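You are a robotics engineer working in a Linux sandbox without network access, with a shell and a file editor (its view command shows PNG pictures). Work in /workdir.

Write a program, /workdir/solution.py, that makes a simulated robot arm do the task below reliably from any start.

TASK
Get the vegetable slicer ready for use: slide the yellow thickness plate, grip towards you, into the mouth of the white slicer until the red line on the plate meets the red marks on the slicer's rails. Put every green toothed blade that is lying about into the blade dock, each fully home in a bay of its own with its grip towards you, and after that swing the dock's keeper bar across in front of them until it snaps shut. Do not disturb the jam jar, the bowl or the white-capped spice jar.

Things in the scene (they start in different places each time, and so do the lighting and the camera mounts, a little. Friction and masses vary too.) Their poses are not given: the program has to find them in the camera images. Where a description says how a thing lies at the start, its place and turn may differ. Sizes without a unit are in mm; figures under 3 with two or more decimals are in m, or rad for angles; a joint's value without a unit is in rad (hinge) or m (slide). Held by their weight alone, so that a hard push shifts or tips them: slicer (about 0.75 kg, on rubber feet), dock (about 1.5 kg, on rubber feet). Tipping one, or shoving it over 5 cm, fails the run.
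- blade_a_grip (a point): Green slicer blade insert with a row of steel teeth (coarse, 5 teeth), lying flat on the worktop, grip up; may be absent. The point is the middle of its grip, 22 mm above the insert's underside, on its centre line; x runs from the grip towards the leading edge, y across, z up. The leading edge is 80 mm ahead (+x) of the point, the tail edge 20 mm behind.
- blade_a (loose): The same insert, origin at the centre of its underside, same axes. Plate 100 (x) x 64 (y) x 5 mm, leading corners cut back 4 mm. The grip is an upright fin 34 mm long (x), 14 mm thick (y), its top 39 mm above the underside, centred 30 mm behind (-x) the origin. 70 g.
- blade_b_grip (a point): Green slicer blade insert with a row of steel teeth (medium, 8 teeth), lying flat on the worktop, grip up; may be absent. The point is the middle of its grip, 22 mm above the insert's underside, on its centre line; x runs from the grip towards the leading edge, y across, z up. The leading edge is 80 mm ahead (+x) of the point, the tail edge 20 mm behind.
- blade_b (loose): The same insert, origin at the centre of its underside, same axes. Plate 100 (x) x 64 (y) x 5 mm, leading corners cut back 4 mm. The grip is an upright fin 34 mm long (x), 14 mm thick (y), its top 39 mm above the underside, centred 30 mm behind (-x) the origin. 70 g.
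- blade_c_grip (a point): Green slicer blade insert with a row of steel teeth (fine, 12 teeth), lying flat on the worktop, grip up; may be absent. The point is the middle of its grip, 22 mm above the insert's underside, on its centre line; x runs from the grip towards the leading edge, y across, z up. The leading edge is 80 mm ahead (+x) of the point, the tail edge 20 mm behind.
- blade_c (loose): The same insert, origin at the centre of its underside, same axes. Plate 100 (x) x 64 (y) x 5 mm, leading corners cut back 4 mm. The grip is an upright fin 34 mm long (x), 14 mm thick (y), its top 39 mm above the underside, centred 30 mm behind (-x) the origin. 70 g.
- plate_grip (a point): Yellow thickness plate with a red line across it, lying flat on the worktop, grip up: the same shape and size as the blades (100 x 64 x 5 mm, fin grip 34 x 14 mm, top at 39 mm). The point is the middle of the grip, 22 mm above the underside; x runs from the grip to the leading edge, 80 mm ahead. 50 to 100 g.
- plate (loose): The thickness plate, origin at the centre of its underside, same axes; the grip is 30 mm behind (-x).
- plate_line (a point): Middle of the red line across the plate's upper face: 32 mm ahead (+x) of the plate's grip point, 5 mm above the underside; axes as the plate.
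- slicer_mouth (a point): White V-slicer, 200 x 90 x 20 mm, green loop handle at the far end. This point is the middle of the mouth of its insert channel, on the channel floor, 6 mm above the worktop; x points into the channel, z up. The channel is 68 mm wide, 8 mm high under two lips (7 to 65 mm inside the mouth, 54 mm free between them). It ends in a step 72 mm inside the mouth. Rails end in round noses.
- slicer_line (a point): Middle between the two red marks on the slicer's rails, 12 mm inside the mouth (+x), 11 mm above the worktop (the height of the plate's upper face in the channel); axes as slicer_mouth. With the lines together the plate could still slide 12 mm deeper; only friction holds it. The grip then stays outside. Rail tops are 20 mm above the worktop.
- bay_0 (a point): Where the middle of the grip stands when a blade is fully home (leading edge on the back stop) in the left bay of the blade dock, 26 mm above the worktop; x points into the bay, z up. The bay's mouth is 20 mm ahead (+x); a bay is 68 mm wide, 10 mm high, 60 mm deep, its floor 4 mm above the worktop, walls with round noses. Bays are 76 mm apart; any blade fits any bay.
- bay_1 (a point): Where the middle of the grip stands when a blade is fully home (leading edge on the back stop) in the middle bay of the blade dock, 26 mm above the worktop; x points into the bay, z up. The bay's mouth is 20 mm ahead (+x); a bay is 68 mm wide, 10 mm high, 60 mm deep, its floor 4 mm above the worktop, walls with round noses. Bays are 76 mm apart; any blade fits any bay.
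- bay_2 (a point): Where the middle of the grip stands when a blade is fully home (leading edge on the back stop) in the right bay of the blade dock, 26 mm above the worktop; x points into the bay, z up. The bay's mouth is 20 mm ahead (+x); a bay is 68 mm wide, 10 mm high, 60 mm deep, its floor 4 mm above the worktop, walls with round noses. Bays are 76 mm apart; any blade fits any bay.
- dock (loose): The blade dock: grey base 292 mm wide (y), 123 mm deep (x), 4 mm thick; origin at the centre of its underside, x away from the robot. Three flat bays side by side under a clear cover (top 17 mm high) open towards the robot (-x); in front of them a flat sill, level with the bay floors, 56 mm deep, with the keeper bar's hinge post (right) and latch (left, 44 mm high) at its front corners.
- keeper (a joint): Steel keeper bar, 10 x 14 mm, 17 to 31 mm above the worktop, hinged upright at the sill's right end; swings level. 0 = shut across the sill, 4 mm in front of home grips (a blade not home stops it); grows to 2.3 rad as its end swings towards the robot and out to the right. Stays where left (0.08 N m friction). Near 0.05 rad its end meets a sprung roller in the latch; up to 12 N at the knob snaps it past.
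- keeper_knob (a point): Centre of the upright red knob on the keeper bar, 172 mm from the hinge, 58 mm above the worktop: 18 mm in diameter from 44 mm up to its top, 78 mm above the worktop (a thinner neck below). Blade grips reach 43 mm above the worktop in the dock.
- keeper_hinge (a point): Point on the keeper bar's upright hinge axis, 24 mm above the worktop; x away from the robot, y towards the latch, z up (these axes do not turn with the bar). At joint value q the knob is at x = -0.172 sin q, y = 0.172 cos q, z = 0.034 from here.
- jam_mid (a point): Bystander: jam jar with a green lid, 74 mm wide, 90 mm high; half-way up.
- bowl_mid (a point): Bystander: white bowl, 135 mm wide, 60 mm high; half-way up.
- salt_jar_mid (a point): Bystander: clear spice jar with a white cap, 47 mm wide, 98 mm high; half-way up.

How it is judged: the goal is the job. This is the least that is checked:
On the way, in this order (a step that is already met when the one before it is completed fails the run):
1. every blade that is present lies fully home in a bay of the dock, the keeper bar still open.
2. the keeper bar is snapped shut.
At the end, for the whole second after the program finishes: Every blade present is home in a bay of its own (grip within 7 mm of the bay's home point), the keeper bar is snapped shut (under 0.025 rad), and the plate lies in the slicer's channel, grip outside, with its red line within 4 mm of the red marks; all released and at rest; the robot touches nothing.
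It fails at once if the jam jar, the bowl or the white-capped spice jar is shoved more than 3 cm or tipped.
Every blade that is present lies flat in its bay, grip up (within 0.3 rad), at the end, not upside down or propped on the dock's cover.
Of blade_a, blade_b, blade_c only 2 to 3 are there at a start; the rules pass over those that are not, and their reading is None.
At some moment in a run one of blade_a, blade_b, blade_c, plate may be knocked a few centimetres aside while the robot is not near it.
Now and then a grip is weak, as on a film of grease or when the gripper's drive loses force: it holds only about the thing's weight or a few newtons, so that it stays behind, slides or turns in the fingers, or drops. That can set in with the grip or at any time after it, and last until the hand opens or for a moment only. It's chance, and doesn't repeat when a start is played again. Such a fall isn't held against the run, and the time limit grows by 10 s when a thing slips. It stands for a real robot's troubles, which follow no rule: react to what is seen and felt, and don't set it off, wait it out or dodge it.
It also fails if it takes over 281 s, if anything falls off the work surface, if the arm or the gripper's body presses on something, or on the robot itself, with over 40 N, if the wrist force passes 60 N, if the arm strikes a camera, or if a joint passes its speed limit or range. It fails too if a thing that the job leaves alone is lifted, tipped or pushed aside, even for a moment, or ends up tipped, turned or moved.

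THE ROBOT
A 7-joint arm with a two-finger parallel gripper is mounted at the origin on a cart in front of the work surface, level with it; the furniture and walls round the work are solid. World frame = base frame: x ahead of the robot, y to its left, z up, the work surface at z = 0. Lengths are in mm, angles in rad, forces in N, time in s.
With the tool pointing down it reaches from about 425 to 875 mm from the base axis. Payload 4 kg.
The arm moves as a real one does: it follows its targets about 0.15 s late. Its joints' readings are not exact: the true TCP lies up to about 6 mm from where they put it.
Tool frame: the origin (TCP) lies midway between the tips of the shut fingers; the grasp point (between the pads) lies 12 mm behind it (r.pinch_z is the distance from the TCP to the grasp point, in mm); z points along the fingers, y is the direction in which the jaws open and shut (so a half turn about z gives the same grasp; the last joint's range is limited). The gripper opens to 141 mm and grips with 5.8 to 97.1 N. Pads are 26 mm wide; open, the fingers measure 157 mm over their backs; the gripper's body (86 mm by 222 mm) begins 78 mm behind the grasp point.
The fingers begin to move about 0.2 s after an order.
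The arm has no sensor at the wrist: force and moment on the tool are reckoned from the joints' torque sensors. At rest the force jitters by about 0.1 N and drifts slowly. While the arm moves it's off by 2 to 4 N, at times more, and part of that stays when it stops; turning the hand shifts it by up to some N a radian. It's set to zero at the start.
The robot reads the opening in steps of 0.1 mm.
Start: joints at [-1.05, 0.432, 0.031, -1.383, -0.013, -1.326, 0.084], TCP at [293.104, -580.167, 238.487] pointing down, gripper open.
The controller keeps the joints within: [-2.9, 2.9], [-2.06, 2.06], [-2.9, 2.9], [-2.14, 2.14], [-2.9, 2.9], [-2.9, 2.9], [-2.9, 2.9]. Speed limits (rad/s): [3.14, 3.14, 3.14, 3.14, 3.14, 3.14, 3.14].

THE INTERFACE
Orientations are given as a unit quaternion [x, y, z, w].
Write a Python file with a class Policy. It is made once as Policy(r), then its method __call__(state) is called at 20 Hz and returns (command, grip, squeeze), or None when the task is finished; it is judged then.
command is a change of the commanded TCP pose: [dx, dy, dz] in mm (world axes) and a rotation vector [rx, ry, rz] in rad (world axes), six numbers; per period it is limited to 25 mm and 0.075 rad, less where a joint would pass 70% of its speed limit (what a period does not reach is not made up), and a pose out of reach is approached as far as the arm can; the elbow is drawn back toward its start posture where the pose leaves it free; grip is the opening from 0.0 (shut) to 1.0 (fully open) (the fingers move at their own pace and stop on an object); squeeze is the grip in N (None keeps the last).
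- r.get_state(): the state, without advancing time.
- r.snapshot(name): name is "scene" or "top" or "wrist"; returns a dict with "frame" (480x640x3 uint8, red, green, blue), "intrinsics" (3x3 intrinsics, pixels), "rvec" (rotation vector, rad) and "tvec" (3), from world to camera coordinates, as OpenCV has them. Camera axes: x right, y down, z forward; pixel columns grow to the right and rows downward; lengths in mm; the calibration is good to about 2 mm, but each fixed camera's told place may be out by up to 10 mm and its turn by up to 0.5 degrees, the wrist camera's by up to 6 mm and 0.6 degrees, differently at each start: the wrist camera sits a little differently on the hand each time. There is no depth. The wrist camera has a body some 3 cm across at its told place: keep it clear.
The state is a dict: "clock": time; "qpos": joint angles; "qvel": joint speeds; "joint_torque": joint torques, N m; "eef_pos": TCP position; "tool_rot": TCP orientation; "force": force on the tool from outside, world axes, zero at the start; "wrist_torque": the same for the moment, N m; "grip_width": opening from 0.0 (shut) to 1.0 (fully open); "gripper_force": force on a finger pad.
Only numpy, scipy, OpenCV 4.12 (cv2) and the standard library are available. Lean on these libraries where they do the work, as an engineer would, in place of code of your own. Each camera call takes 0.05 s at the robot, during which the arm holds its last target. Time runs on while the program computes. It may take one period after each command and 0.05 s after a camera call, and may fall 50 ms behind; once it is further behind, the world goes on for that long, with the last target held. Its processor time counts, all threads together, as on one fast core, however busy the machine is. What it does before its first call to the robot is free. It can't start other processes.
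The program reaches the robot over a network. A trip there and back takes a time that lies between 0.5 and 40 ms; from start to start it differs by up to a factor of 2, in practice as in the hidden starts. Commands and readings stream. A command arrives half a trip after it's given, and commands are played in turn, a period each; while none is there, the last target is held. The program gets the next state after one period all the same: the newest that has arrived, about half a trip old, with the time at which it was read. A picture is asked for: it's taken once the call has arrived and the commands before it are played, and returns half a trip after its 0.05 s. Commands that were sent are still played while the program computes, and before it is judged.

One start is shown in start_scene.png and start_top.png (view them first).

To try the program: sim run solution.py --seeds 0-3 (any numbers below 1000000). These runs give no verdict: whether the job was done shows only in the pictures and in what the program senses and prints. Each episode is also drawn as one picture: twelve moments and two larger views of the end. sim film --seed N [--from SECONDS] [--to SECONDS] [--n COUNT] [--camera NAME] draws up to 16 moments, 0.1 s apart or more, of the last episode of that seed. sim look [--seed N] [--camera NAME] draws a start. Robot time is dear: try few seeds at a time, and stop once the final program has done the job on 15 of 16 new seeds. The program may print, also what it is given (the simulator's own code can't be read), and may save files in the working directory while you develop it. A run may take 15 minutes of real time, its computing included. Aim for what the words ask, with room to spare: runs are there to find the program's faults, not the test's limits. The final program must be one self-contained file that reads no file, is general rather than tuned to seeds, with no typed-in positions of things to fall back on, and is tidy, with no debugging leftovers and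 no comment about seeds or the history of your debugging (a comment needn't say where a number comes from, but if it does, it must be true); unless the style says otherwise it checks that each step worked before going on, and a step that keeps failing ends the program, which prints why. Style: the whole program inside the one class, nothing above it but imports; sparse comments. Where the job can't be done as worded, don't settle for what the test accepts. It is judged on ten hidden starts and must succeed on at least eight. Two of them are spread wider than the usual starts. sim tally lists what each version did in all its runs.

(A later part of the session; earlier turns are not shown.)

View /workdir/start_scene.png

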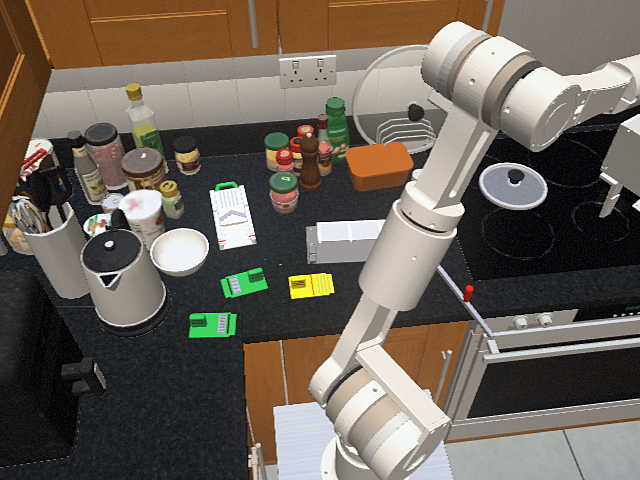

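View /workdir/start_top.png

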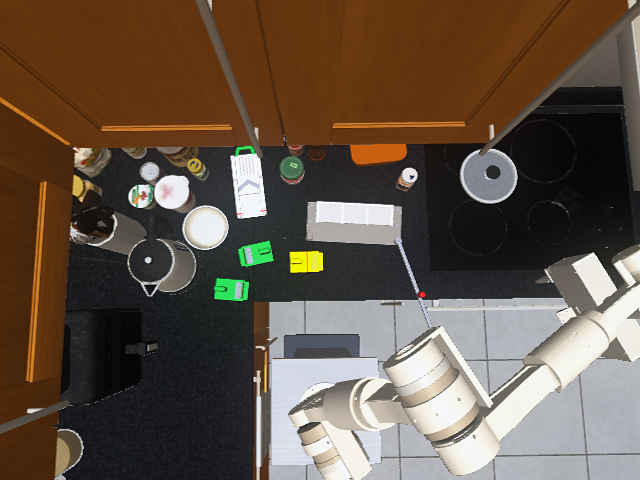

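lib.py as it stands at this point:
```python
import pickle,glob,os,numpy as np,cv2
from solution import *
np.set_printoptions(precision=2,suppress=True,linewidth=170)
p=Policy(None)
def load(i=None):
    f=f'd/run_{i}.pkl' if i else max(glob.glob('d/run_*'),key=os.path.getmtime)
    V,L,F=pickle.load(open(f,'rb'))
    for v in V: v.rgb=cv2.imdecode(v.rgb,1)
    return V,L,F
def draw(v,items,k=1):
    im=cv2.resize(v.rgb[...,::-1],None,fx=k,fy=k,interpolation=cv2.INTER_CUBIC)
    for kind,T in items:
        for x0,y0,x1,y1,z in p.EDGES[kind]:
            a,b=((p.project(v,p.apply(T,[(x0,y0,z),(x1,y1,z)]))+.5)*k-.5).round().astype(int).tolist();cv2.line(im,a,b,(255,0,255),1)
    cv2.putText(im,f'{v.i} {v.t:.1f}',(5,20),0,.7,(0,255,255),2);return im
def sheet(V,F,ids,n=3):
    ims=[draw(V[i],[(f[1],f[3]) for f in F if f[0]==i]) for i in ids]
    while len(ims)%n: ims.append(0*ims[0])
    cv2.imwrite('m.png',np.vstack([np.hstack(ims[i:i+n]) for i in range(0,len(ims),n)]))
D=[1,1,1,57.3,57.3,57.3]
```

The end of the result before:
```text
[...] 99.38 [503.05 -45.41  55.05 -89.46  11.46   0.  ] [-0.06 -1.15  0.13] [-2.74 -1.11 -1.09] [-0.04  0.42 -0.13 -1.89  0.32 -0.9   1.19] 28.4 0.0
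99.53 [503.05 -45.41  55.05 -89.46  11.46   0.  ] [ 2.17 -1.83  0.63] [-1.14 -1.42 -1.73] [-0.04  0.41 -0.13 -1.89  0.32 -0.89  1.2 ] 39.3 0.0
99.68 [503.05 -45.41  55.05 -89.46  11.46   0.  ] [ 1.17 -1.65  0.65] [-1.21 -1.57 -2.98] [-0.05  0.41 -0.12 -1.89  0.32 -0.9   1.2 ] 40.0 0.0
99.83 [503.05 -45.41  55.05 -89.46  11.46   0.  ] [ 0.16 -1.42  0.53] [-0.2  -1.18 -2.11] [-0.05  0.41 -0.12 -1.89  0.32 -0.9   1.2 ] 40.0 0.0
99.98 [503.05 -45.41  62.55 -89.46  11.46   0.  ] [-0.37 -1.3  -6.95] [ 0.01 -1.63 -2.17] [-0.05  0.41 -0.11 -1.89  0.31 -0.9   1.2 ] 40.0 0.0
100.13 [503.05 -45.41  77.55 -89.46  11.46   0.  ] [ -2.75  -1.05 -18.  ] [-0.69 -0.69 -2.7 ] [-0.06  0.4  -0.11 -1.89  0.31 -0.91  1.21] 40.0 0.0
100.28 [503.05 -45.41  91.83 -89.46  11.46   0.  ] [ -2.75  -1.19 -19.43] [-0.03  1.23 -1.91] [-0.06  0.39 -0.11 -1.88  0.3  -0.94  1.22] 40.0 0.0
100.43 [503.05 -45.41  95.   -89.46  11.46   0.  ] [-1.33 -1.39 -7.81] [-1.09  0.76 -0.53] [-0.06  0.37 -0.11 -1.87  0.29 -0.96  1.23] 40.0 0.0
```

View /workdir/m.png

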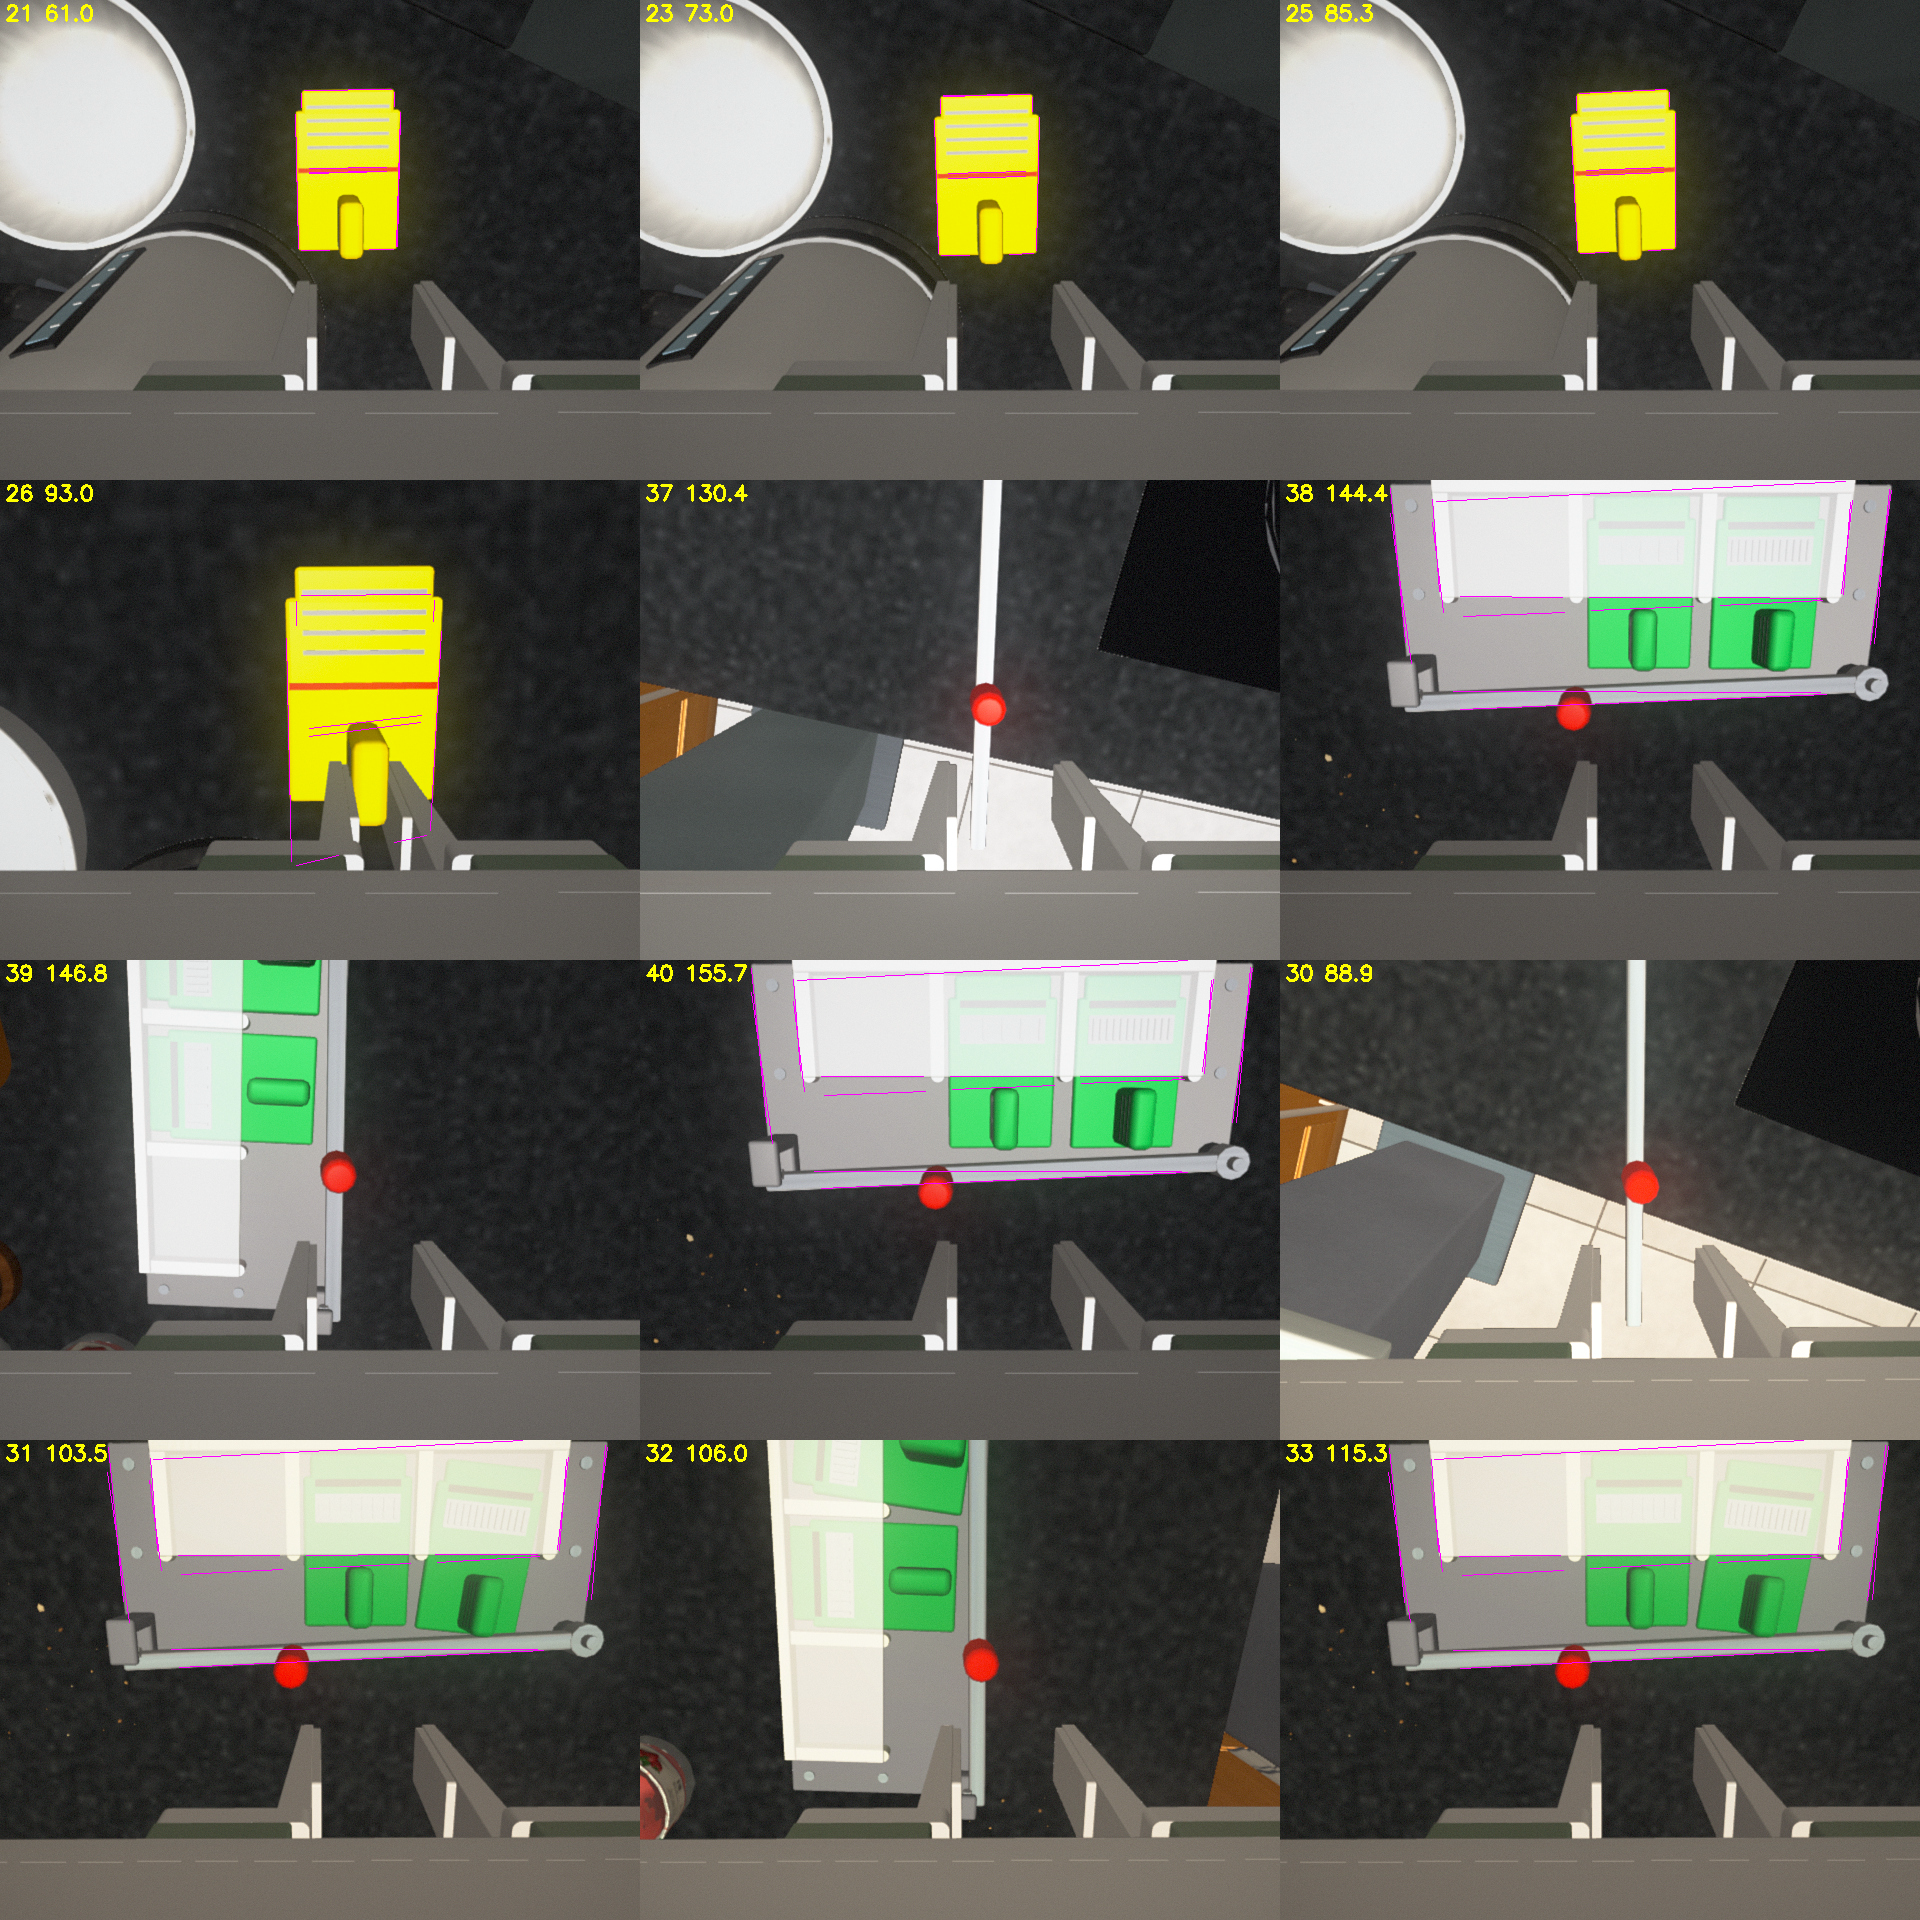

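```bash
cd /workdir; python3 -c "
from lib import *
for rid,spans in((81411915,[(138,142.5)]),(77169632,[(146,151)]),(69328162,[(149,152.5)])):
  V,L,F=load(rid);print(rid)
  for a,b in spans:
    dock=[f[3] for f in F if f[1]=='dock' and V[f[0]].t<a and f[4]>.6][-1]
    for st,T,g in L[::2]:
      p.state=st
      if a<st['clock']<b: print(round(st['clock'],2),round(p.relative(dock,T)[0]+46,1),p.relative(dock,p.hand())[:3]+[46,0,0],st['force'],round(st['grip_width']*141,1),round(st['gripper_force'],1))
"
```

```bash
cd /workdir; sed -n '/# The job/,$p' solution.py
```

```text
81411915
138.09 -22.2 [-26.19  35.51  52.15] [ 2.12 -0.61  0.29] 26.0 0.2
138.19 -20.9 [-24.95  36.04  51.88] [2.26 0.04 1.07] 26.0 0.2
138.29 -19.4 [-24.1   36.09  51.46] [1.72 0.19 0.38] 26.0 0.3
138.39 -17.9 [-22.66  36.29  51.31] [0.98 0.42 0.66] 26.0 0.2
138.49 -16.4 [-21.12  36.49  51.27] [1.64 1.74 0.87] 26.0 0.3
138.59 -14.9 [-19.58  36.69  51.27] [1.33 2.4  0.82] 26.0 0.3
138.69 -13.4 [-18.04  36.88  51.29] [2.2  1.79 1.42] 26.0 0.2
138.79 -11.9 [-16.53  37.05  51.33] [2.51 1.64 0.12] 26.0 0.2
138.89 -10.4 [-15.04  37.2   51.38] [ 2.37  1.78 -0.34] 26.0 0.2
138.99 -8.9 [-13.49  37.3   51.5 ] [ 0.43  1.66 -0.77] 26.0 0.2
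139.09 -7.4 [-11.91  37.35  51.65] [ 1.45  1.17 -0.08] 26.0 0.2
139.19 -5.9 [-10.33  37.39  51.83] [ 0.33  0.65 -0.19] 26.0 0.2
139.29 -4.4 [-8.75 37.41 52.02] [1.07 0.85 1.2 ] 26.0 0.2
139.39 -2.9 [-7.17 37.42 52.23] [ 0.72  1.3  -0.34] 26.0 0.2
139.49 -1.4 [-5.59 37.43 52.45] [ 0.74  0.51 -0.5 ] 26.0 0.2
139.59 0.1 [-4.02 37.45 52.7 ] [ 0.6   2.16 -1.16] 26.0 0.6
139.69 1.6 [-3.99 37.5  52.89] [-0.77  1.73 -1.44] 26.0 0.6
139.79 3.1 [-3.76 37.38 52.89] [-2.61  3.17 -1.25] 26.0 2.0
139.89 4.6 [-3.56 37.28 52.79] [-5.32  3.54 -0.92] 26.0 3.5
139.99 6.1 [-3.36 37.22 52.74] [-6.98  4.16  0.29] 26.0 4.3
140.09 7.3 [-2.75 37.2  52.77] [-7.42  3.59 -1.68] 26.0 4.6
140.19 7.5 [-1.28 37.18 52.77] [-7.14  2.93 -2.58] 26.0 4.2
140.29 7.5 [ 0.29 37.2  52.81] [-6.74  2.37 -3.08] 26.0 3.9
140.39 7.5 [ 0.55 37.2  52.7 ] [-8.36  2.42 -0.01] 26.0 4.5
140.49 7.5 [ 0.84 37.23 52.6 ] [-8.14  1.83  1.84] 26.0 4.2
140.59 7.5 [ 1.57 37.3  52.5 ] [-7.47  0.44  2.92] 26.0 3.7
140.69 7.5 [ 2.84 37.42 52.44] [-5.67 -0.23  4.08] 26.0 2.9
140.79 7.5 [ 5.06 37.56 52.37] [-1.23 -0.52  2.54] 26.0 1.2
140.89 7.5 [ 7.02 37.47 52.19] [2.09 0.58 0.93] 26.0 0.3
140.99 7.5 [ 7.05 37.47 52.04] [1.14 0.64 2.23] 26.0 1.0
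141.09 7.5 [ 7.11 37.48 52.17] [-0.08  0.74  0.69] 26.0 1.5
141.19 7.5 [ 8.09 37.39 52.44] [1.56 1.52 0.64] 28.4 0.0
141.29 7.5 [10.26 36.9  52.89] [0.77 1.46 0.58] 37.9 0.0
141.39 7.5 [ 9.69 36.86 52.78] [1.56 1.34 1.24] 39.7 0.0
141.49 7.5 [ 8.51 37.   52.58] [1.91 1.45 0.55] 40.0 0.0
141.59 7.5 [ 7.62 37.13 52.42] [2.11 2.02 0.08] 40.0 0.0
141.69 7.5 [ 7.09 37.21 52.33] [1.87 1.28 0.57] 40.0 0.0
141.79 7.5 [ 6.72 37.27 52.37] [2.23 1.12 0.06] 40.0 0.0
141.89 7.5 [ 5.73 37.36 54.08] [1.89 1.11 0.28] 40.0 0.0
141.99 7.5 [ 3.38 37.45 59.57] [1.16 0.62 0.53] 40.0 0.0
142.09 7.5 [ 4.25 37.27 69.04] [ 2.56 -0.04  0.38] 40.0 0.0
142.19 7.5 [ 5.29 37.32 79.32] [ 1.55  1.91 -0.47] 40.0 0.0
142.29 7.5 [ 6.08 37.33 87.8 ] [1.34 1.32 0.96] 40.0 0.0
142.39 7.5 [ 6.27 37.49 91.66] [ 1.65  1.37 -0.44] 40.0 0.0
142.49 7.5 [ 5.98 37.61 92.73] [ 1.32  2.3  -1.93] 40.0 0.0
77169632
146.03 -4.8 [-5.03 36.58 88.52] [ 0.46 -0.43  0.33] 40.0 0.0
146.13 -4.8 [-4.7  36.17 88.39] [-0.59 -0.19 -0.02] 40.0 0.0
146.23 -4.8 [-4.22 36.11 86.99] [ 0.07  0.43 -0.03] 40.0 0.0
146.33 -4.8 [-4.75 36.28 83.78] [-0.77  1.32  0.48] 40.0 0.0
146.43 -4.8 [-5.2  36.32 80.25] [-1.27 -0.42  1.71] 40.0 0.0
146.53 -4.8 [-5.49 36.25 76.77] [-1.09  0.04  0.29] 40.0 0.0
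146.63 -4.8 [-5.61 36.3  73.4 ] [-0.78 -0.12 -1.18] 40.0 0.0
146.73 -4.8 [-5.63 36.51 70.11] [-0.31  1.18  0.26] 40.0 0.0
146.83 -4.8 [-5.64 36.61 66.86] [0.54 0.31 2.04] 40.0 0.0
146.93 -4.8 [-5.64 36.66 63.64] [-0.25  1.53  2.65] 40.0 0.0
147.03 -4.8 [-5.64 36.69 60.43] [-0.32  0.09  1.73] 40.0 0.0
147.13 -4.8 [-5.65 36.71 57.24] [-0.86 -0.39  0.3 ] 40.0 0.0
147.23 -4.8 [-5.72 36.73 54.48] [-0.26  0.01  0.68] 40.0 0.0
147.33 -4.8 [-5.73 36.74 53.03] [-0.59 -0.53 -0.07] 40.0 0.0
147.43 -4.8 [-5.63 36.81 52.63] [-0.6  -0.9  -0.11] 40.0 0.0
147.53 -4.8 [-5.56 36.94 52.5 ] [-0.38 -0.65  0.02] 32.2 0.0
147.63 -4.8 [-5.56 37.09 52.39] [-1.17 -0.96  0.22] 26.7 0.0
147.73 -4.8 [-5.58 37.22 52.28] [-1.16 -0.65  0.27] 26.0 0.0
147.83 -4.8 [-5.67 37.04 52.17] [-1.05 -0.5  -0.23] 26.0 0.0
147.93 -4.8 [-5.74 36.93 52.06] [-0.99 -0.45 -0.56] 26.0 0.0
148.03 -4.8 [-5.8  36.87 51.96] [-1.31 -0.36 -0.53] 26.0 0.0
148.13 -4.8 [-5.85 36.84 51.86] [-1.25 -0.42 -0.18] 26.0 0.0
148.23 -4.7 [-5.89 36.81 51.76] [-0.96 -0.42  0.18] 26.0 0.0
148.33 -3.7 [-5.91 36.8  51.68] [-1.13 -0.31  0.26] 26.0 0.0
148.43 -2.2 [-5.77 36.82 51.65] [-1.25 -0.54 -0.28] 26.0 0.0
148.53 -0.7 [-5.56 36.83 51.63] [-1.36 -0.29 -0.74] 26.0 0.0
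148.63 0.8 [-5.27 36.73 51.64] [-1.46 -0.86 -0.91] 26.0 0.0
148.73 2.3 [-3.29 36.32 52.4 ] [-2.61 -0.63 -1.52] 26.0 0.0
148.83 3.8 [-1.21 36.21 53.14] [-4.58 -1.38 -1.11] 26.0 0.5
148.93 4.7 [-1.16 36.04 53.02] [-4.75 -0.59 -0.02] 26.0 1.2
149.03 4.7 [-0.92 35.99 52.73] [-9.34 -0.49  5.27] 26.0 3.4
149.13 4.7 [-0.76 35.95 52.64] [-10.03  -0.18   7.29] 26.0 4.1
149.23 4.7 [-0.74 35.92 52.64] [-9.93 -0.26  7.12] 26.0 4.1
149.33 4.7 [-0.74 35.92 52.63] [-9.96  0.09  7.54] 26.0 4.1
149.43 4.7 [-0.66 35.97 52.6 ] [-9.73 -0.43  8.13] 26.0 4.0
149.53 4.7 [-0.57 35.99 52.59] [-9.15 -1.18  8.23] 26.0 3.9
149.63 4.7 [-0.55 35.99 52.56] [-9.87 -1.22  8.54] 26.0 4.1
149.73 4.7 [-0.46 36.   52.51] [-9.88 -1.17  7.91] 26.0 3.9
149.83 4.7 [-0.45 36.01 52.48] [-10.26  -1.14   8.82] 26.0 4.1
149.93 4.7 [-0.36 36.02 52.44] [-9.59 -1.25  7.71] 26.0 3.8
150.03 4.7 [ 3.31 36.1  52.29] [-2.9   0.59 -0.68] 33.9 0.5
150.13 4.7 [ 5.46 36.99 52.46] [-2.59 -0.42 -0.67] 39.3 0.0
150.23 4.7 [ 5.59 37.69 52.4 ] [-2.73 -0.01 -0.27] 40.0 0.0
150.33 4.7 [ 5.65 37.92 52.35] [-2.67 -0.28 -0.17] 40.0 0.0
150.43 4.7 [ 5.37 37.94 52.33] [-2.42  0.21  0.12] 40.0 0.0
150.53 4.7 [ 5.1  37.59 52.31] [-2.07  1.   -0.01] 40.0 0.0
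150.63 4.7 [ 4.36 37.18 52.34] [-2.45  1.07  0.06] 40.0 0.0
150.73 4.7 [ 2.27 37.06 55.34] [-2.27  0.03 -1.95] 40.0 0.0
150.83 4.7 [ 2.84 36.28 64.  ] [-0.93  0.71 -0.98] 40.0 0.0
150.93 4.7 [ 3.52 35.73 74.29] [-1.02  1.26 -0.76] 40.0 0.0
69328162
149.1 -8.0 [-8.15 37.77 62.84] [-0.1   0.74  1.93] 40.0 0.0
149.2 -8.0 [-8.17 37.71 59.63] [-0.51  0.23  2.08] 40.0 0.0
149.3 -8.0 [-8.19 37.64 56.44] [0.02 0.25 2.21] 40.0 0.0
149.4 -8.0 [-8.27 37.62 53.66] [ 0.2  -0.87  1.14] 40.0 0.0
149.5 -8.0 [-8.28 37.73 52.22] [-0.37 -1.22  1.53] 40.0 0.0
149.6 -8.0 [-8.17 37.93 51.83] [-0.61 -1.23  1.98] 40.0 0.0
149.7 -8.0 [-8.16 37.97 51.65] [-0.69 -1.65  2.57] 32.2 0.0
149.8 -8.0 [-8.22 37.89 51.47] [-0.55 -1.53  2.41] 26.7 0.0
149.9 -8.0 [-8.28 37.85 51.31] [-0.88 -1.83  2.99] 26.0 0.0
150.0 -8.0 [-8.34 37.83 51.15] [-0.82 -1.78  3.65] 26.0 0.0
150.1 -8.0 [-8.4  37.81 51.01] [-0.67 -1.48  3.71] 26.0 0.0
150.2 -8.0 [-8.45 37.8  50.87] [-0.65 -1.75  3.55] 26.0 0.0
150.3 -8.0 [-8.49 37.8  50.74] [-0.33 -1.51  3.81] 26.0 0.0
150.4 -7.9 [-8.54 37.8  50.61] [-0.65 -1.49  3.83] 26.0 0.0
150.5 -6.8 [-8.57 37.8  50.5 ] [-0.55 -1.3   3.96] 26.0 0.0
150.6 -5.3 [-8.41 37.81 50.47] [-0.04 -0.97  3.79] 26.0 0.0
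150.7 -3.8 [-8.19 37.84 50.46] [-0.18 -1.47  4.02] 26.0 0.0
150.8 -2.3 [-7.89 37.79 50.48] [-0.36 -1.28  3.53] 26.0 0.0
150.9 -0.9 [-5.79 37.66 51.38] [-1.81 -1.25  2.51] 26.0 0.0
151.0 -0.0 [-3.38 37.52 52.5 ] [-1.23  0.21 -0.26] 26.0 1.0
151.1 0.0 [-3.34 37.68 53.05] [-3.11  0.43  0.41] 26.0 1.0
151.2 0.0 [-3.17 37.64 52.79] [-6.31  0.57  4.77] 26.0 2.3
151.3 0.0 [-3.09 37.62 52.67] [-8.68  0.49  7.6 ] 26.0 3.0
151.4 0.0 [-3.08 37.63 52.63] [-8.8   0.42  7.75] 26.0 3.0
151.5 0.0 [-3.06 37.64 52.59] [-9.18  0.42  8.27] 26.0 3.2
151.6 0.0 [-3.04 37.64 52.57] [-9.41  0.44  8.97] 26.0 3.5
151.7 0.0 [-3.03 37.65 52.54] [-10.05   0.31   9.49] 26.0 3.7
151.8 0.0 [-2.96 37.66 52.48] [-9.49  0.24  8.58] 26.0 3.5
151.9 0.0 [-2.94 37.67 52.47] [-9.56  0.01  9.25] 26.0 3.8
152.0 0.0 [-2.87 37.68 52.45] [-9.49  0.02  9.32] 26.0 3.8
152.1 0.0 [ 0.63 38.22 52.33] [-2.32 -0.41  2.61] 33.9 0.0
152.2 0.0 [ 2.16 38.98 52.28] [-1.21 -0.75  2.91] 39.3 0.0
152.3 0.0 [ 2.26 39.4  52.24] [-1.41 -1.08  2.4 ] 40.0 0.0
152.4 0.0 [ 1.8  39.55 52.23] [-1.32 -0.62  2.83] 40.0 0.0
```

```text
    # The job

    def run(self):
        self.target = lookout = self.hand()
        view = self.snap("top")
        yield from self.locate_fixtures(view)
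        view = self.registered(view)
        inserts = self.find_inserts(view)
        self.map_clutter(view, inserts)
        total, setbacks, shut = 3, 0, False
        while True:
            total = max(total, len(inserts))
            try:
                pending = self.pending(inserts)
                if any(i.kind == "blade" for i in pending) and self.knob_angle(view) < 1.45:
                    shut = False
                    yield from self.swing_keeper(self.knob_angle(view), 1.85)
                elif pending:
                    yield from self.place(*self.choose(pending))
                elif len(self.filled) < total or not any(i.kind == "plate" for i in inserts):
                    raise self.Setback("an insert is missing from the overhead picture")
                elif not shut:
                    yield from self.shut_keeper(self.knob_angle(view))
                    shut = True
                else:
                    break
            except self.Setback as error:
                setbacks += 1
                self.say(f"setback: {error}")
                yield from self.let_go()
                if setbacks > self.MAX_SETBACKS:
                    raise self.Failure(f"too many setbacks, the last: {error}") from error
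            yield from self.travel(lookout)
            view = self.snap("top")
            inserts = self.find_inserts(view)
        self.say("done")

    def locate_fixtures(self, view):
        yaws = np.arange(-0.8, 0.81, 0.05)
        for name in self.FLOOR_Z:
            score, self.fixtures[name] = self.search(view, name, (430, -350), (330, 750), yaws, 4.0)[0]
            if score < 0.4:
                raise self.Failure(f"cannot see the {name}")
        self.front_x = min(self.fixtures["dock"][0, 3] - 35, 545.0)
        for name, overhead in list(self.fixtures.items()):
            above = self.at_height(overhead @ self.pose(-60, -25), self.HIGH_Z)
            above[0, 3] = min(above[0, 3], self.front_x)
            yield from self.travel(above)
            self.measure(self.snap("wrist"), name)
            self.top_shift[:2, 3] += (self.fixtures[name] - overhead)[:2, 3] / 2

    def pending(self, inserts):
        """Inserts still to be placed; a channel whose insert has moved counts as empty again."""
        pending, filled = [], set()
        for insert in inserts:
            home = [i for i in self.channels_for(insert.kind) if i in self.filled and np.hypot(
                *self.relative(self.channel(i) @ self.pose(self.SEATED_X), insert.pose)[:2]) < 13]
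            filled.update(home)
            if not home:
                pending.append(insert)
        self.filled = filled
        return pending

    def footprint(self, T):
        return self.apply(T, [(x, y, 0) for x in np.linspace(-20, 80, 5) for y in (-32, 0, 32)])

    def room(self, frame, x0, x1, points):
        """How far points stay outside an insert-wide strip from x0 to x1 in the given frame."""
        x, y, _ = self.apply(np.linalg.inv(frame), np.reshape(points, (-1, 3))).T
        return np.max([x0 - x, x - x1, np.abs(y) - 32], axis=0).min(initial=1e3)

    def choose(self, pending):
        """The next insert and its channel, or the spot where it is to be put out of the way."""
        def lanes(insert):
            return [i for i in self.channels_for(insert.kind) if i not in self.filled]

        def lane_room(index, points):
            return self.room(self.channel(index), self.WAITING_X - 20, 0, points)

        def fin(T):
            return self.apply(T, [(-10, 0, 0), (10, 0, 0)])

        pending.sort(key=lambda i: (self.engaged_in(i.kind, i.pose) is None, i.pose[1, 3]))
        for shape, margin in ((self.footprint, 8), (fin, 19)):
            for insert in pending:
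                others = [shape(o.pose) for o in pending if o is not insert]
                clear = [i for i in lanes(insert) if lane_room(i, others) > margin]
                if clear or self.engaged_in(insert.kind, insert.pose) is not None:
                    return insert, max(clear, default=None), None
        for insert in pending:
            others = [o for o in pending if o is not insert]
            if any(lane_room(i, fin(insert.pose)) <= 19 for o in others for i in lanes(o)):
                return insert, None, self.free_spot(others)
        raise self.Setback("no channel is free")

    def free_spot(self, inserts):
        """The roomiest place between the dock and the slicer."""
        taken = [self.footprint(i.pose) for i in inserts]
        taken += [self.footprint(self.channel(i) @ self.pose(x)) for i in range(4) for x in (-88, 0)]
        taken.append(self.footprint(self.fixtures["dock"] @ self.pose(-36, 114)))
        spots = [self.at_height(self.fixtures["dock"] @ self.pose(x, y), 0)
                 for x in range(-160, -39, 20) for y in range(150, 300, 10)]
        return max((T for T in spots if T[1, 3] < self.fixtures["slicer"][1, 3]),
                   key=lambda T: self.room(T, -20, 80, taken))

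    def place(self, insert, index, spot):
        kind = insert.kind
        T = yield from self.inspect(kind, insert.pose)
        engaged = self.engaged_in(kind, T)
        if engaged is not None and self.seated(engaged, T):
            self.filled.add(engaged)
            return
        if engaged is None and index is None and spot is None:
            index = max(set(self.channels_for(kind)) - self.filled)
        grasp, room = self.plan_grasp(T)
        if room < 8 and engaged is None:
            yield from self.drag_clear(T)
            return
        held = yield from self.pick(kind, T, grasp)
        if engaged is not None:
            index = engaged
        elif spot is None:
            held = yield from self.carry(kind, held, self.channel(index) @ self.pose(self.WAITING_X))
        else:
            yield from self.carry(kind, held, spot)
            yield from self.let_go()
            return
        yield from self.slide_in(kind, held, index, engaged is not None)
        yield from self.jaws(self.JAW_GAP)
        yield from self.go(self.at_height(self.target, self.LOW_Z), speed=150)
        yield from self.go(self.target @ self.pose(-30), speed=150)
        yield from self.settle()
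        view = self.snap("wrist")
        self.measure(view, self.FIXTURE_OF[kind], self.channel(index) @ self.pose(self.SEATED_X))
        T, share = self.fit(view, kind, self.channel(index) @ self.pose(self.SEATED_X))
        if share < 0.5 or not self.seated(index, T):
            raise self.Setback(f"the {kind} is not fully in")
        self.filled.add(index)
        miss = self.relative(self.channel(index), T)[0] - self.SEATED_X
        self.say(f"{kind} is in, {miss:+.1f} mm from its mark")

    def reachable_yaw(self, x, y, yaw):
        middle = np.arctan2(y, x) + 0.1
        return middle + np.clip(self.wrap(yaw - middle), -2.85, 2.85)

    def inspect(self, kind, T):
        """Look at an insert from straight above until the view is square to it."""
        for _ in range(4):
            x, y, _, yaw, _, _ = self.coords(T)
            above = self.pose(x, y, 0, self.reachable_yaw(x, y, yaw))
            z = self.headroom(above)
            yield from self.travel(self.at_height(above @ self.pose(-10 if z == self.HIGH_Z else -30), z))
            view = self.snap("wrist")
            score, guess = self.search(view, kind, self.apply(T, (25, 0, 0))[:2] - 55, (110, 110),
                                       np.arange(-np.pi, np.pi, np.pi / 36), 2.5)[0]
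            if score < 0.35:
                break
            before = T
            T, share = self.fit(view, kind, guess)
            tilted, tilted_share = self.fit(view, kind, guess, (20, 10, 5, 3), tilt=True)
            if tilted_share > share + 0.12:
                T, share = tilted, tilted_share
            shift = self.relative(before, T)
            if share < 0.5:
                T = guess
            elif np.hypot(*shift[:2]) < 25 and abs(shift[3]) < 0.3:
                return T
        raise self.Setback(f"cannot make out the {kind}")

    def plan_grasp(self, T):
        """Hand pose at the grip and its clearance; the jaws square up a grip taken askew."""
        x, y, z = self.apply(T, (-1, 0, self.GRASP_Z))
        yaw = self.coords(T)[3]
        options = []
        for turn in np.arange(-0.6, 0.61, 0.05):
            reachable = self.reachable_yaw(x, y, yaw + turn)
            grasp = self.pose(x, y, z, reachable) @ self.pose(y=-(self.jaw_y or 0))
            room = self.clearance(grasp)
            options.append((min(room, 22) - 10 * abs(self.wrap(reachable - yaw)), room, grasp))
        _, room, grasp = max(options, key=lambda option: option[0])
        return grasp, room

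    def drag_clear(self, T):
        """Pinch the grip end to end and pull the insert away from the clutter."""
        x, y, z = self.apply(T, (0, 0, 26))
        yaw = self.coords(T)[3]
        pinch = self.pose(x, y, z, self.wrap(2 * yaw + np.pi) / 2)
        if self.clearance(pinch) < 8:
            raise self.Setback("no room for the hand at an insert")
        self.gap = 58.0
        yield from self.travel(self.at_height(pinch, self.HIGH_Z))
        yield from self.go(pinch, speed=32, limit=10)
        yield from self.jaws(0)
        yield from self.go(self.pose(y=-55) @ pinch, speed=60, limit=15)
        yield from self.jaws(58.0)
        yield from self.go(self.at_height(self.target, self.HIGH_Z), speed=150)
        self.gap = self.JAW_GAP

    def pick(self, kind, T, grasp):
        askew = abs(self.relative(grasp, T)[3])
        self.gap = self.JAW_GAP + 20 * askew
        yield from self.go(self.at_height(grasp, self.target[2, 3]), speed=150)
        yield from self.go(self.at_height(grasp, grasp[2, 3] + 36), speed=120, limit=14)
        yield from self.go(grasp, speed=32, limit=10)
        yield from self.settle()
        yield from self.jaws(0, self.SQUEEZE)
        view = self.snap("wrist")
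        x, y, z, _, pitch, _ = self.relative(view.hand, T)
        held = self.in_hand(view, kind, self.pose(x, self.jaw_y or y / 2, z, 0, pitch))
        if held is None:
            raise self.Setback(f"missed the {kind}'s grip")
        self.jaw_y = held[1, 3]
        return held

    def carry(self, kind, held, goal):
        """Bring the insert above `goal`, turning it only where the worktop is open."""
        yield from self.go(self.at_height(self.target, self.CARRY_Z - held[2, 3]), speed=120)
        yield from self.wait(0.3)
        held = self.check_hold(self.snap("wrist"), kind, held)
        goal = self.at_height(goal, self.CARRY_Z) @ np.linalg.inv(self.levelled(held))
        route = [goal]
        if np.abs(self.relative(goal, self.target)[:4] * (1, 1, 1, 100)).max() > 40:
            route.insert(0, goal @ self.pose(-40))
            turn_y = self.fixtures["slicer"][1, 3] - 70
            if self.target[1, 3] > turn_y:
                route.insert(0, self.target.copy())
                route[0][:2, 3] = self.front_x - 90, turn_y
        yield from self.go(*route, speed=220)
        yield from self.settle()
        return self.check_hold(self.snap("wrist"), kind, held)

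    def levelled(self, held):
        """Disregard a tilt in the hand that is within the camera's error; the nose stays put."""
        _, _, _, yaw, pitch, _ = self.coords(held)
        nose = self.pose(self.NOSE_X - 20, 0, 5)
        x, y, z = (held @ nose)[:3, 3]
        return self.pose(x, y, z, yaw, pitch if abs(pitch) > 0.03 else 0) @ np.linalg.inv(nose)

    def check_hold(self, view, kind, held):
        now = self.in_hand(view, kind, held)
        if now is None or np.any(np.abs(self.relative(held, now)) > (4, 4, 4, 0.06, 0.08, 0.12)):
            raise self.Setback(f"the {kind} slipped")
        return now

    def let_go(self):
        """Set down whatever is in the jaws, loosely held so that it can turn flat, and open them."""
        if self.gap == 0 and self.state["grip_width"] * self.STROKE > 9:
            self.squeeze = 6.0
            if self.target[2, 3] > self.GRASP_Z + 12:
                yield from self.move(self.at_height(self.target, self.GRASP_Z + 7), speed=30, limit=8)
                yield from self.wait(0.3)
        yield from self.jaws(self.JAW_GAP)

    def slide_in(self, kind, held, index, engaged):
        def hand_for(x, y, z):
            return self.channel(index) @ self.pose(x, y, z) @ np.linalg.inv(self.levelled(held))

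        def position():
            return self.relative(self.channel(index), self.hand() @ self.levelled(held))[:3]

        def push(x_end, height, trim):
            """Feed the insert to x_end on the channel's centre line, giving way to side forces."""
            aim = self.relative(self.channel(index), self.target @ self.levelled(held))[:3]
            ramp, strikes = int(abs(x_end - aim[0]) / 1.2) + 1, 0
            for tick in range(ramp + (20 if trim else 8)):
                force = self.channel(index)[:3, :3].T @ (self.state["force"] - baseline)
                excess = force - np.clip(force, -4, 4)
                if tick < ramp:
                    aim[0] += np.clip(x_end - aim[0], -1.2, 1.2)
                elif ramp + 7 < tick < ramp + 15:
                    aim[0] += 0.12 * (x_end - position()[0])
                aim[1:] += (0.04 * excess - 0.025 * (position() - (0, 0, height)))[1:]
                yield from self.step_to(hand_for(*aim))
                strikes = strikes + 1 if np.linalg.norm(force) > 13 else 0
                if strikes == 2:
                    yield from self.step_to(self.hand())
                    break
            if abs(position()[0] - x_end) > 5:
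                yield from self.go(self.target @ self.pose(-4), speed=40)
                raise self.Setback(f"the {kind} jammed")

        name = self.FIXTURE_OF[kind]
        height = position()[2] + 0.7
        if engaged:
            baseline = yield from self.rest_force()
        else:
            self.measure(self.snap("wrist"), name, self.hand() @ held)
            yield from self.go(hand_for(self.WAITING_X, 0, 7), speed=80, limit=12)
            yield from self.settle()
            view = self.snap("wrist")
            held = self.check_hold(view, kind, held)
            self.measure(view, name, view.hand @ held)
            # The dock has a sill to feel for; the slicer only a ledge in front of its lips.
            x = self.WAITING_X + 2 if name == "dock" else 3.5 - self.NOSE_X
            yield from self.go(hand_for(x, 0, 4), speed=30, limit=12)
            yield from self.wait(0.3)
            baseline = yield from self.rest_force()
            strikes = 0
            for z in np.arange(4, -8, -0.25):
                yield from self.step_to(hand_for(x, 0, z))
                strikes = strikes + 1 if self.state["force"][2] - baseline[2] > 3 else 0
                if strikes == 2:
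                    break
            floor = position()[2]
            self.say(f"floor {floor:.1f} cmd {z} {position()}")
            if strikes < 2 or abs(floor) > 5:
                raise self.Setback(f"cannot feel the {name}'s floor")
            height = floor + 1.6
            yield from self.go(hand_for(x, 0, height), speed=30)
            for _ in range(30):
                yield np.zeros(6)
                if position()[2] > floor + 0.7:
                    break
            yield from push(-60, height, False)
            view = self.snap("wrist")
            if self.measure(view, name, view.hand @ held) > 4:
                yield from self.go(self.target @ self.pose(-25), speed=40)
                raise self.Setback(f"the {kind} pushes the {name} along")
            height = position()[2]
        yield from push(self.SEATED_X + (0.5 if name == "dock" else 0), height, True)
        self.say(f"end {position()}")

    def cage(self, angle, z, lean=0.2):
        """Jaws either side of the knob; leaning keeps the wrist in reach close to the base."""
        hinge = self.pose(*self.HINGE, z - self.FLOOR_Z["dock"], angle - np.pi / 2)
        return self.fixtures["dock"] @ hinge @ self.pose(-self.KNOB_RADIUS, -(self.jaw_y or 0), 0, 0, lean)

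    def swing_keeper(self, angle, goal):
        """Lead the knob round its arc between half-open jaws, which need no grip on it."""
        height, gap = 56.0, 26.0
        yield from self.travel(self.cage(angle, self.HIGH_Z, 0) @ self.pose(-25))
        angle = self.knob_angle(self.snap("wrist"))
        yield from self.go(self.cage(angle, 92), speed=150)
        yield from self.settle()
        yield from self.go(self.cage(angle, height), speed=32, limit=10)
        yield from self.jaws(gap)
        goal += np.sign(goal - angle) * (gap - 18) / 2 / self.KNOB_RADIUS
        latch = np.clip(0.15, min(angle, goal), max(angle, goal))
        for start, end in ((angle, latch), (latch, goal)):
            arc = [self.cage(a, height) for a in np.linspace(start, end, 30)]
            if min(start, end) >= 0.15:
                yield from self.go(*arc, speed=80, limit=16)
            else:
                yield from self.move(*arc, speed=15, limit=22)
        yield from self.wait(0.7)
        yield from self.jaws(self.JAW_GAP)
        yield from self.go(self.at_height(self.target, 95), speed=100)

    def shut_keeper(self, angle):
        for overshoot in (0.003, 0.015, 0.03):
            yield from self.swing_keeper(angle, -overshoot)
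            yield from self.travel(self.at_height(self.fixtures["dock"] @ self.pose(-75), self.HIGH_Z))
            view = self.snap("wrist")
            self.measure(view, "dock")
            angle = self.knob_angle(view)
            self.say(f"keeper stands at {angle:.3f} rad")
            if angle < 0.018:
                return
        raise self.Setback("the keeper will not snap shut")
```

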